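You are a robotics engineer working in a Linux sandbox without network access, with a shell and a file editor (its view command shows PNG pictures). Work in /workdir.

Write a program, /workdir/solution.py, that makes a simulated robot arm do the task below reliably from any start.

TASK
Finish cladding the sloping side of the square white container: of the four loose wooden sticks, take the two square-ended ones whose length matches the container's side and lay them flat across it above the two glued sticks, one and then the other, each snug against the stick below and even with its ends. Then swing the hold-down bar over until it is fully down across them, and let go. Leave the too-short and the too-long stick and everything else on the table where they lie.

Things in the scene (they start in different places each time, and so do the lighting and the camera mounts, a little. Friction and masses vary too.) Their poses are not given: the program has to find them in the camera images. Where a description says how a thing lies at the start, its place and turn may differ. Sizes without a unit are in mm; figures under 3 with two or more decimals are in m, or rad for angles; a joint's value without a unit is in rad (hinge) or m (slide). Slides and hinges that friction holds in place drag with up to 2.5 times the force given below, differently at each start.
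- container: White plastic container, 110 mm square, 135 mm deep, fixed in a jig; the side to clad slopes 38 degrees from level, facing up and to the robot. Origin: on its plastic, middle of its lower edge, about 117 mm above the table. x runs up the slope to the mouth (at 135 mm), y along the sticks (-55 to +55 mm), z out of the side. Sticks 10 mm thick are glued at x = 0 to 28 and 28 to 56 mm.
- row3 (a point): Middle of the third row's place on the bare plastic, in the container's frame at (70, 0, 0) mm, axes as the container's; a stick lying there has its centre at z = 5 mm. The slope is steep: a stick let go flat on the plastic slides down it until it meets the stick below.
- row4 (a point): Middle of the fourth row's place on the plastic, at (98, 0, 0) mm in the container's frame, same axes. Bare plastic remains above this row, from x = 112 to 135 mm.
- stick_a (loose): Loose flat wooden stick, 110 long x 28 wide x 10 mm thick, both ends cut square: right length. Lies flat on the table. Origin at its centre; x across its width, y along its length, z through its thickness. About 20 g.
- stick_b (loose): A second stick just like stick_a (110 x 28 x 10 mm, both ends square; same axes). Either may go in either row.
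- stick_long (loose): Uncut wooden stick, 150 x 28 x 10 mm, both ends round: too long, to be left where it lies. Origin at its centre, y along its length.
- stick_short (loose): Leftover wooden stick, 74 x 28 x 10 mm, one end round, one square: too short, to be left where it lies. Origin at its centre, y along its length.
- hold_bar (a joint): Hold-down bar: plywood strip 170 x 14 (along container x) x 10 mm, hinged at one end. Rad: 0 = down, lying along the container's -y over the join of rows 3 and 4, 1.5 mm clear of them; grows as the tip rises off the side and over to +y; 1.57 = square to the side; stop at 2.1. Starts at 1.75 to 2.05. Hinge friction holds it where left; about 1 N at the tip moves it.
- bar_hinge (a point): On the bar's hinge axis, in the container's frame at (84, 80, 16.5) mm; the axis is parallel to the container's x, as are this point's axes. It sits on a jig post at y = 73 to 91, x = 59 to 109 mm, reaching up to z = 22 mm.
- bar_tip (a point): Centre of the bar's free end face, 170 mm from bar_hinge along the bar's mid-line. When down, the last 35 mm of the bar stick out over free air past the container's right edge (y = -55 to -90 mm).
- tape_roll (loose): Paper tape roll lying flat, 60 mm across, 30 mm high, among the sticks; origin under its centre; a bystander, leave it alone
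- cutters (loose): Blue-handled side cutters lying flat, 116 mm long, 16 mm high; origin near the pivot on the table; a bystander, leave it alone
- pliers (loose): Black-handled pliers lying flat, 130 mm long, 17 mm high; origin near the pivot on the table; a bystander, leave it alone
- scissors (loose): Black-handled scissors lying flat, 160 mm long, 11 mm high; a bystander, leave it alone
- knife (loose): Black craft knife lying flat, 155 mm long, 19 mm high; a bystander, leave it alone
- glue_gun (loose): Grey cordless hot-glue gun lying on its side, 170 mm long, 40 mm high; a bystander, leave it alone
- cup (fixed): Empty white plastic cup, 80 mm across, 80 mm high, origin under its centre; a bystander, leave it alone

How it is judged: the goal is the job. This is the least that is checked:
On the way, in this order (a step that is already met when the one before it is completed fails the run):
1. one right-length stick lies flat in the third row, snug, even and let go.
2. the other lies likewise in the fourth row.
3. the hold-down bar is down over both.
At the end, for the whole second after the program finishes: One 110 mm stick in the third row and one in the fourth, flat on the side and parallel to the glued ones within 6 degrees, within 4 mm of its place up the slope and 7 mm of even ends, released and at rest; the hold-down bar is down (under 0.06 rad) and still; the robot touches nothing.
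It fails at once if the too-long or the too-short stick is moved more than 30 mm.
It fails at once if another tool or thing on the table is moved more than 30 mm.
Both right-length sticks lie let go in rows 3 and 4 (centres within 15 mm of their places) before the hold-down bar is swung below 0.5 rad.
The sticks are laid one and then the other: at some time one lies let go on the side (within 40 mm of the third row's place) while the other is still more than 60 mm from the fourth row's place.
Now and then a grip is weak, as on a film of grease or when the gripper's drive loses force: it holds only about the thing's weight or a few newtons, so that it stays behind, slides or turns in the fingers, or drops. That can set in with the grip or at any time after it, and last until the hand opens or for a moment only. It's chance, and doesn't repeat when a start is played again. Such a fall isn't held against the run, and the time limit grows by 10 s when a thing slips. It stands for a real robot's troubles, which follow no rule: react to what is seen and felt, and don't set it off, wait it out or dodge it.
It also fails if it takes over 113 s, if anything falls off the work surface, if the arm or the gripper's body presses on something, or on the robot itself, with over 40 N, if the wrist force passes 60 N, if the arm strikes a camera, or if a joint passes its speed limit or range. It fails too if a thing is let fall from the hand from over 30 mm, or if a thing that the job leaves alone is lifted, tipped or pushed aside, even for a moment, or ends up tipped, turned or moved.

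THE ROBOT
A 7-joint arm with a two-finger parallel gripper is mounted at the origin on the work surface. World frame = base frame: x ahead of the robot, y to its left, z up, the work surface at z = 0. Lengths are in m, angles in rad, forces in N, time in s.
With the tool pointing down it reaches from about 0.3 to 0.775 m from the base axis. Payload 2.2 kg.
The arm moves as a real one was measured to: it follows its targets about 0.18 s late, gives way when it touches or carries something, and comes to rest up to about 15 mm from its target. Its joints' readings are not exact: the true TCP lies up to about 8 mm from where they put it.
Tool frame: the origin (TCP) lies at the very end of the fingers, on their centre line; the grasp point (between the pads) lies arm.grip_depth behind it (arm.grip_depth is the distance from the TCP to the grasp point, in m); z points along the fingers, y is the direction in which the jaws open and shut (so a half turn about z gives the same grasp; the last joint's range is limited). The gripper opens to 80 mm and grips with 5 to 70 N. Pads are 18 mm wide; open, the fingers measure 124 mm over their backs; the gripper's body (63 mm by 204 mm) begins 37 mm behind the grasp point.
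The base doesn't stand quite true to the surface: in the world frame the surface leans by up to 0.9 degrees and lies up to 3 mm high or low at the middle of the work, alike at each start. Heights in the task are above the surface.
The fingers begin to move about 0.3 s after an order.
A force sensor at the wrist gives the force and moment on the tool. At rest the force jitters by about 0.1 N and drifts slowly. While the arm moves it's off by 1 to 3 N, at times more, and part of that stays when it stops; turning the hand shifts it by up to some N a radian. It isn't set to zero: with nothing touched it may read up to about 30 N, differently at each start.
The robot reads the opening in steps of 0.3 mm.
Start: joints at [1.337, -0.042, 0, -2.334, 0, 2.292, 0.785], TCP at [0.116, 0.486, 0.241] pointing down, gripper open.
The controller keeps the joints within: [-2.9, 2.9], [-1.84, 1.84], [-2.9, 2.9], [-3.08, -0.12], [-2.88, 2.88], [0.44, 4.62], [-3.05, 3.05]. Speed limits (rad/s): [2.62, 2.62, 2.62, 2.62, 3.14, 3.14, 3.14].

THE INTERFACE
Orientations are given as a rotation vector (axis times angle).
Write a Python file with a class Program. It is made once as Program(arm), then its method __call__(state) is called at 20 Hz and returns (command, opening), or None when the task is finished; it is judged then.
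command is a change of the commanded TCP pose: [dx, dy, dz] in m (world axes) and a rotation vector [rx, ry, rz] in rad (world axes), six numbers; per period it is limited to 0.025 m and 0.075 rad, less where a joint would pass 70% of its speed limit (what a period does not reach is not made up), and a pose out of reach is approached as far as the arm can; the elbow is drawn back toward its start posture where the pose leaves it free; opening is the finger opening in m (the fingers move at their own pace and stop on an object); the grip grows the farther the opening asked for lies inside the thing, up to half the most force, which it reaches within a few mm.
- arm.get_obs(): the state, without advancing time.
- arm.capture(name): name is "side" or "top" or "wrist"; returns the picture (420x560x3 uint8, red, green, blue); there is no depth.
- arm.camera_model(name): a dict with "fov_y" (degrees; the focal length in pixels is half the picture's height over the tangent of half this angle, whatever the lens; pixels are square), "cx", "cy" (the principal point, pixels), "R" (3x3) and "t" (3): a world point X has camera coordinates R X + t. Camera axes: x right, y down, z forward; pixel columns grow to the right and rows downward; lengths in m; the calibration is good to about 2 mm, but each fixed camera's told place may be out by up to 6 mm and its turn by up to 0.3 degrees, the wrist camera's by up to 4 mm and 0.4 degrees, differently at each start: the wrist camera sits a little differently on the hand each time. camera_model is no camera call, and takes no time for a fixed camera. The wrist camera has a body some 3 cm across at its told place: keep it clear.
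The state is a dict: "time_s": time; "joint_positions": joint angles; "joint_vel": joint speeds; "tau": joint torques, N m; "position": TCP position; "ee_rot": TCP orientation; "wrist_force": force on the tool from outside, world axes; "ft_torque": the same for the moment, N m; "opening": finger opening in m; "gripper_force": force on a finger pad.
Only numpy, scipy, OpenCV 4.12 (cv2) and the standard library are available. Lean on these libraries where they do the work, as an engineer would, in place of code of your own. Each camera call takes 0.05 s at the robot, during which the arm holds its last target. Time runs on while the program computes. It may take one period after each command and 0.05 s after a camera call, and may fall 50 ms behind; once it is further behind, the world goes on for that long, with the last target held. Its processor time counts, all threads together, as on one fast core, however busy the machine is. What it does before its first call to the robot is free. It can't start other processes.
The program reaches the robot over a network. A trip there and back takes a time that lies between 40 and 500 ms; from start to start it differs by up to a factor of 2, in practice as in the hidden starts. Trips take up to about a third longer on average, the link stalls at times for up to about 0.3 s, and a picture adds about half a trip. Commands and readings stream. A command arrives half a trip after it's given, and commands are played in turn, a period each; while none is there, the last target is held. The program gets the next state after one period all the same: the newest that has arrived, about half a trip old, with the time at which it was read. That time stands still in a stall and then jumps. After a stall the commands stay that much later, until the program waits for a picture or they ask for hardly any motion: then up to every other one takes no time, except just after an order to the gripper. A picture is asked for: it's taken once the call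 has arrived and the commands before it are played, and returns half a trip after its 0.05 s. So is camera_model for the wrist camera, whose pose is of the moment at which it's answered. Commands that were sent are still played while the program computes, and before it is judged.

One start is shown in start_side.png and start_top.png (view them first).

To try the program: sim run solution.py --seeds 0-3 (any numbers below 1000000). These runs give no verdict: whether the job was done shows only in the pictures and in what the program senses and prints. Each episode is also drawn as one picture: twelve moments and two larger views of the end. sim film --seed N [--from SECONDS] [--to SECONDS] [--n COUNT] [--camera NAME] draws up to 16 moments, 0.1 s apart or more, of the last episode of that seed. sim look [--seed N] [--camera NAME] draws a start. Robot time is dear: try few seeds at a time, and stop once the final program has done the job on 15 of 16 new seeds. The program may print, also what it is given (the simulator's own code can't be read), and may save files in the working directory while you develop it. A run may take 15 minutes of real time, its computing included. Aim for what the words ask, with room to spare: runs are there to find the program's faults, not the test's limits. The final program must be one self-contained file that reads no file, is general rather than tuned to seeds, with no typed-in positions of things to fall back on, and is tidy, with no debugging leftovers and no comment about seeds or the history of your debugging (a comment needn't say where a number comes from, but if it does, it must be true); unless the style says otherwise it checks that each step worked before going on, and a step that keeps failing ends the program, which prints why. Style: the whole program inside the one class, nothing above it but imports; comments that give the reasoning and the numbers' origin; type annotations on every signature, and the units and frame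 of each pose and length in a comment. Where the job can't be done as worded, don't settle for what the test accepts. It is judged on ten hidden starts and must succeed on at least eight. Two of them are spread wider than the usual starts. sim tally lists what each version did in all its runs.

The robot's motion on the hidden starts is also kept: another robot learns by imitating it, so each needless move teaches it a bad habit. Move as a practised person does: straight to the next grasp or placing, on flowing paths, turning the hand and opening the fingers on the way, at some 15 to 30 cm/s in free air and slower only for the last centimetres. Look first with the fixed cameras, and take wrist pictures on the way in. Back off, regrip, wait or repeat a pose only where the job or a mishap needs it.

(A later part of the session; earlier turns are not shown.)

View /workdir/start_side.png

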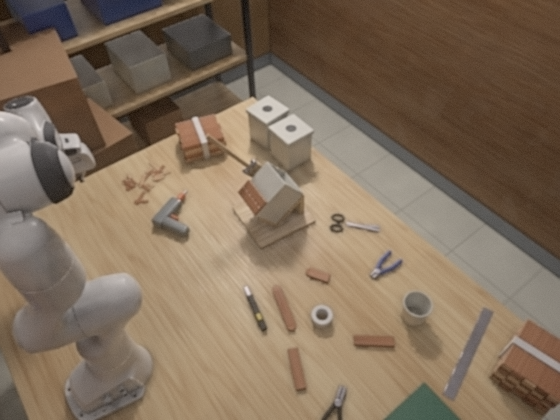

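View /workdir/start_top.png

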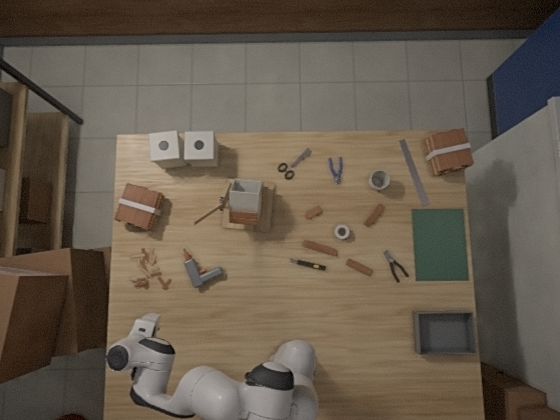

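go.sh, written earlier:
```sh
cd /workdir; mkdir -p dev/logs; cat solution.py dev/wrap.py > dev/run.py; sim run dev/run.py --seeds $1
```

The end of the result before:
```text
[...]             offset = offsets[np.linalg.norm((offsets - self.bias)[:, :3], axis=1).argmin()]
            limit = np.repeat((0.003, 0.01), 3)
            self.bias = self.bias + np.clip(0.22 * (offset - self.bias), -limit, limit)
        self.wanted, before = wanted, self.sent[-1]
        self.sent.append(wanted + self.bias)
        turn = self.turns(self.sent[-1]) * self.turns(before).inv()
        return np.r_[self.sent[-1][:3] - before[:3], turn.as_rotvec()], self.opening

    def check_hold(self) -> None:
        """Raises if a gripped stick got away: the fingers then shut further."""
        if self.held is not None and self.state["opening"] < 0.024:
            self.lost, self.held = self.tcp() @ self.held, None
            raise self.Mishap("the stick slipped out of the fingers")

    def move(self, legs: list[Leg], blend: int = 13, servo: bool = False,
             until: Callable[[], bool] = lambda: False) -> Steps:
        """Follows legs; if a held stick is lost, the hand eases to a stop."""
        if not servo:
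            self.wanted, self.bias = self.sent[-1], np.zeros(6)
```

```bash
cd /workdir && sim run solution.py --seeds 100-103
```

```text
seed 100: ran (34.9 s, 0.28 s of it while the program computed)
  peaks (forces smoothed over 0.04 s; joint_speed as a share of its limit): {'wrist_N': 8.89, 'joint_speed': 0.57}
  printed:
    Row 3: the stick is -1 mm up the slope, 5 mm across
    Row 4: the stick is -1 mm up the slope, -0 mm across
    The bar is down
seed 101: ran (31.7 s, 0.27 s of it while the program computed)
  peaks (forces smoothed over 0.04 s; joint_speed as a share of its limit): {'wrist_N': 9.2, 'joint_speed': 0.55}
  printed:
    Row 3: the stick is -1 mm up the slope, -2 mm across
    Row 4: the stick is -1 mm up the slope, 0 mm across
    The bar is down
seed 102: ran (34.88 s, 0.27 s of it while the program computed)
  peaks (forces smoothed over 0.04 s; joint_speed as a share of its limit): {'wrist_N': 8.9, 'joint_speed': 0.49}
  printed:
    Row 3: the stick is -1 mm up the slope, 4 mm across
    Row 4: the stick is -1 mm up the slope, -0 mm across
    The bar is down
seed 103: ran (40.98 s, 0.25 s of it while the program computed)
  peaks (forces smoothed over 0.04 s; joint_speed as a share of its limit): {'wrist_N': 9.04, 'joint_speed': 0.44}
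  printed:
    Row 3: the stick is -1 mm up the slope, 0 mm across
    Row 4: the stick slipped out of the fingers
    Row 4: the stick is -1 mm up the slope, -2 mm across
    The bar is down
seed 100 drawn, picture: /workdir/pics/film_45_100.png
seed 101 drawn, picture: /workdir/pics/film_45_101.png
seed 102 drawn, picture: /workdir/pics/film_45_102.png
seed 103 drawn, picture: /workdir/pics/film_45_103.png
4 run
```

View /workdir/pics/film_45_100.png

```bash
cd /workdir && bash dev/go.sh 100,102; cd dev; python t_c.py -2; cp a.png b.png
```

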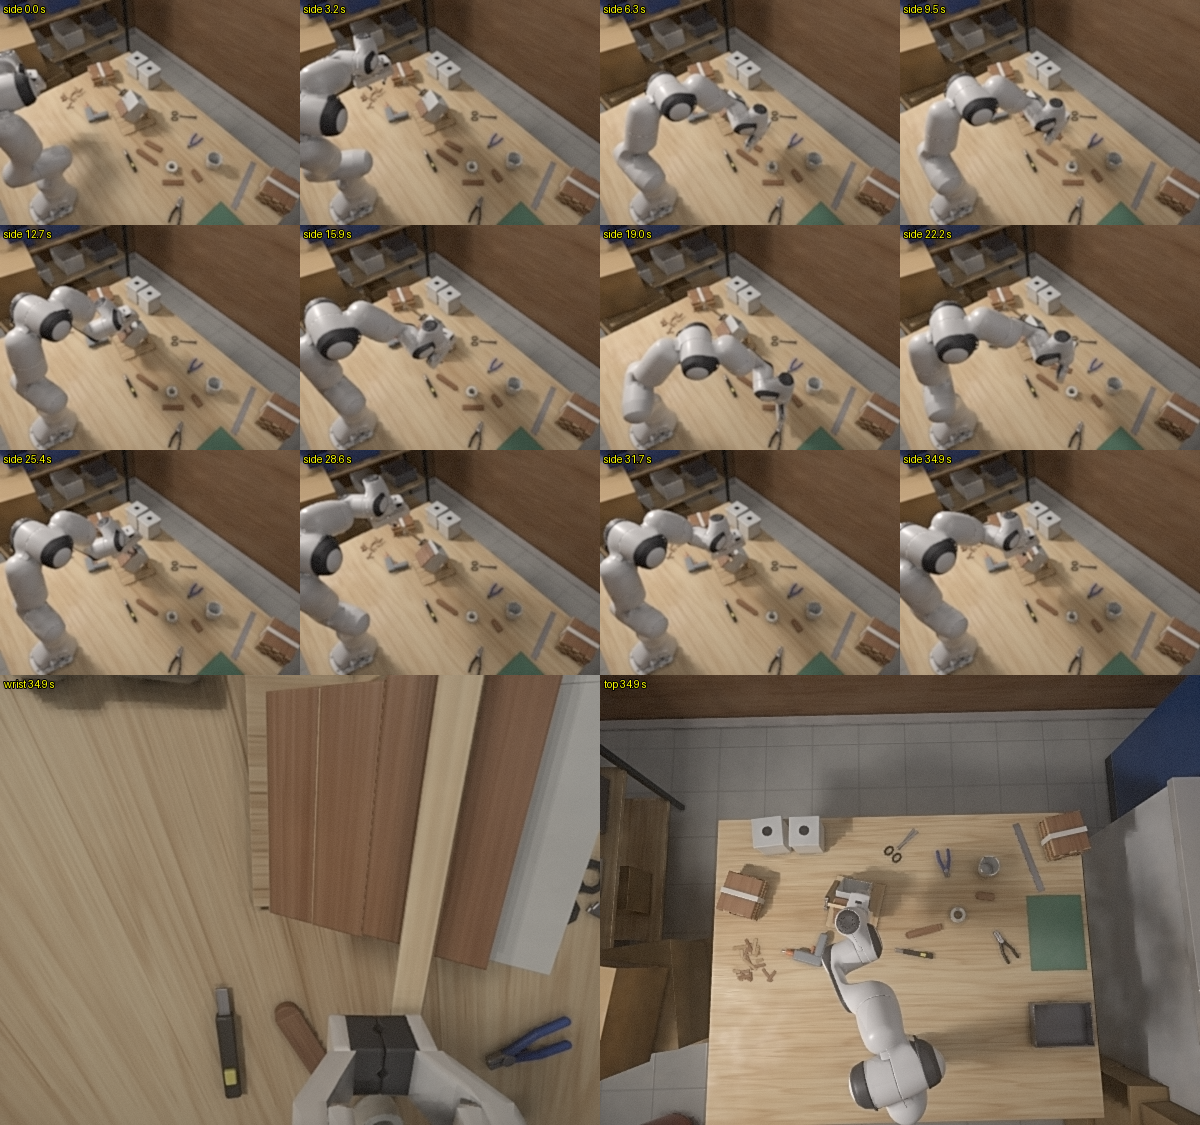

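```text
seed 100: ran (35.18 s, 0.25 s of it while the program computed)
  peaks (forces smoothed over 0.04 s; joint_speed as a share of its limit): {'wrist_N': 11.11, 'joint_speed': 0.56}
  printed:
    0.9 GRASP at [536.8, -72.9, 5.0, -0.0, 0.0, 17.3] off -23 lean 0 yaw 107 C [483.8, 187.5, 0.0, 0.0, 0.0, -11.8]
    5.6 stick [547.5, -60.7, 6.7, -0.0, -0.0, 18.7] d [13.8, 8.6, 1.7, -0.1, -0.0, 1.4]
    7.4 land 1.7s err(tool) [-2.0, 0.6, -4.5, -0.1, 0.1, -0.8] h 4.5 F -0.2
    11.1 held [0.0, -24.2, -3.2] change [-0.8, 2.8, 1.5, -1.8, 0.0, 1.1]
    11.1 cont [-0.4, 3.4, 4.4, -1.7, -0.0, -2.1]
    12.3 land 1.2s err(tool) [-0.5, 1.5, -2.9, 0.4, -0.2, -0.2] h 3.2 F -0.0
    14.3 cont [-2.5, -1.2, -0.8, 1.0, -0.0, 1.2]
    14.3 LAID 3 [68.9, 1.7, 5.0, 0.0, -0.0, -0.5]
    Row 3: the stick is -1 mm up the slope, 2 mm across
    14.3 GRASP at [487.5, -291.3, 5.0, 0.0, -0.0, 50.1] off -23 lean 0 yaw 140 C [492.3, 203.8, 0.0, 0.0, 0.0, -14.5]
    17.5 stick [483.4, -297.2, 10.5, -0.0, -0.0, 50.0] d [-7.1, -0.6, 5.4, -0.0, 0.0, -0.1]
    19.6 land 2.1s err(tool) [-0.7, -0.9, -4.1, -0.1, 0.1, -0.8] h 4.1 F -0.0
    23.9 held [0.0, -23.7, -4.0] change [1.0, 1.8, -3.3, -0.4, -0.0, -1.0]
    23.9 cont [1.1, -0.8, 2.4, 0.6, 0.0, 0.7]
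    25.3 land 1.4s err(tool) [-0.2, 1.9, -2.5, 0.4, -0.3, 0.1] h 3.1 F 0.2
    27.2 cont [-3.4, -1.2, -4.4, 0.4, -0.0, 0.4]
    27.2 LAID 4 [97.0, 0.2, 5.0, 0.0, 0.0, -0.2]
    Row 4: the stick is -1 mm up the slope, 0 mm across
    33.8 bar True
    The bar is down
    log 1799224357870 trip 0.28
seed 102: ran (34.88 s, 0.27 s of it while the program computed)
  peaks (forces smoothed over 0.04 s; joint_speed as a share of its limit): {'wrist_N': 8.9, 'joint_speed': 0.49}
  printed:
    0.7 GRASP at [658.1, -167.4, 5.0, 0.0, 0.0, 19.9] off -20 lean 0 yaw 110 C [420.8, 267.2, 0.0, 0.0, 0.0, -5.4]
    5.7 stick [658.6, -176.3, 8.8, 0.0, 0.0, 18.8] d [-2.5, -8.6, 3.8, 0.0, 0.0, -1.1]
    7.5 land 1.8s err(tool) [0.3, 0.5, -4.0, 0.1, 0.1, -0.6] h 4.0 F -0.9
    12.1 held [0.0, -20.0, -2.1] change [-0.8, 3.9, 2.5, -1.6, -0.1, 0.7]
    12.1 cont [-2.6, 9.2, 4.5, -0.2, -0.0, -0.4]
    13.3 land 1.2s err(tool) [-0.2, 2.7, -2.1, 0.6, -0.1, 0.0] h 3.1 F -0.0
    15.1 cont [-1.1, -1.1, 0.9, -0.0, -0.0, -0.1]
    15.1 LAID 3 [68.7, 4.0, 5.0, 0.0, 0.0, -0.2]
    Row 3: the stick is -1 mm up the slope, 4 mm across
    15.1 GRASP at [554.5, -352.9, 5.0, 0.0, 0.0, -78.5] off -20 lean 0 yaw 12 C [417.5, 267.8, 0.0, 0.0, 0.0, -5.9]
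    18.6 stick [551.4, -353.4, 8.4, 0.0, -0.0, -77.8] d [-0.2, -3.1, 3.4, 0.0, 0.0, 0.7]
    19.9 land 1.3s err(tool) [-0.2, -0.5, -4.3, 0.0, -0.3, -0.0] h 4.3 F 0.1
    24.5 held [0.0, -18.6, -3.6] change [-1.0, 0.6, 1.8, 1.3, -0.0, 1.7]
    24.5 cont [2.0, -2.3, 2.6, 0.1, 0.0, 0.1]
    25.8 land 1.2s err(tool) [-0.9, 2.2, -2.5, 0.8, -0.5, -0.0] h 3.2 F -0.2
    27.5 cont [-3.4, 2.1, -3.2, -0.1, -0.0, -0.2]
    27.5 LAID 4 [97.2, -0.3, 5.0, 0.0, 0.0, -0.2]
    Row 4: the stick is -1 mm up the slope, -0 mm across
    33.5 bar True
    The bar is down
    log 1799224355084 trip 0.22
seed 100 drawn, picture: /workdir/pics/film_47_100.png
seed 102 drawn, picture: /workdir/pics/film_47_102.png
2 run
0 355084 3 at release [75.7  1.1 13.6] laid [68.7  4.0] C2 [-1.1 -1.1  0.9] lag [-0.6 -0.2  2.6] H [  0.5 -23.8  -5.3]
1 355084 4 at release [104.0   0.6  13.3] laid [97.2 -0.3] C2 [-3.4  2.1 -3.2] lag [ 0.9 -1.9  4.9] H [  0.4 -19.3  -5.0]
2 357870 3 at release [76.0  0.7 14.8] laid [68.9  1.7] C2 [-2.5 -1.2 -0.8] lag [ 1.2 -1.0  2.8] H [  0.3 -26.8  -5.5]
3 357870 4 at release [104.2   0.5   9.9] laid [97.0  0.2] C2 [-3.4 -1.2 -4.4] lag [ 0.6 -0.7  5.4] H [ -0.5 -25.4  -1.0]
```

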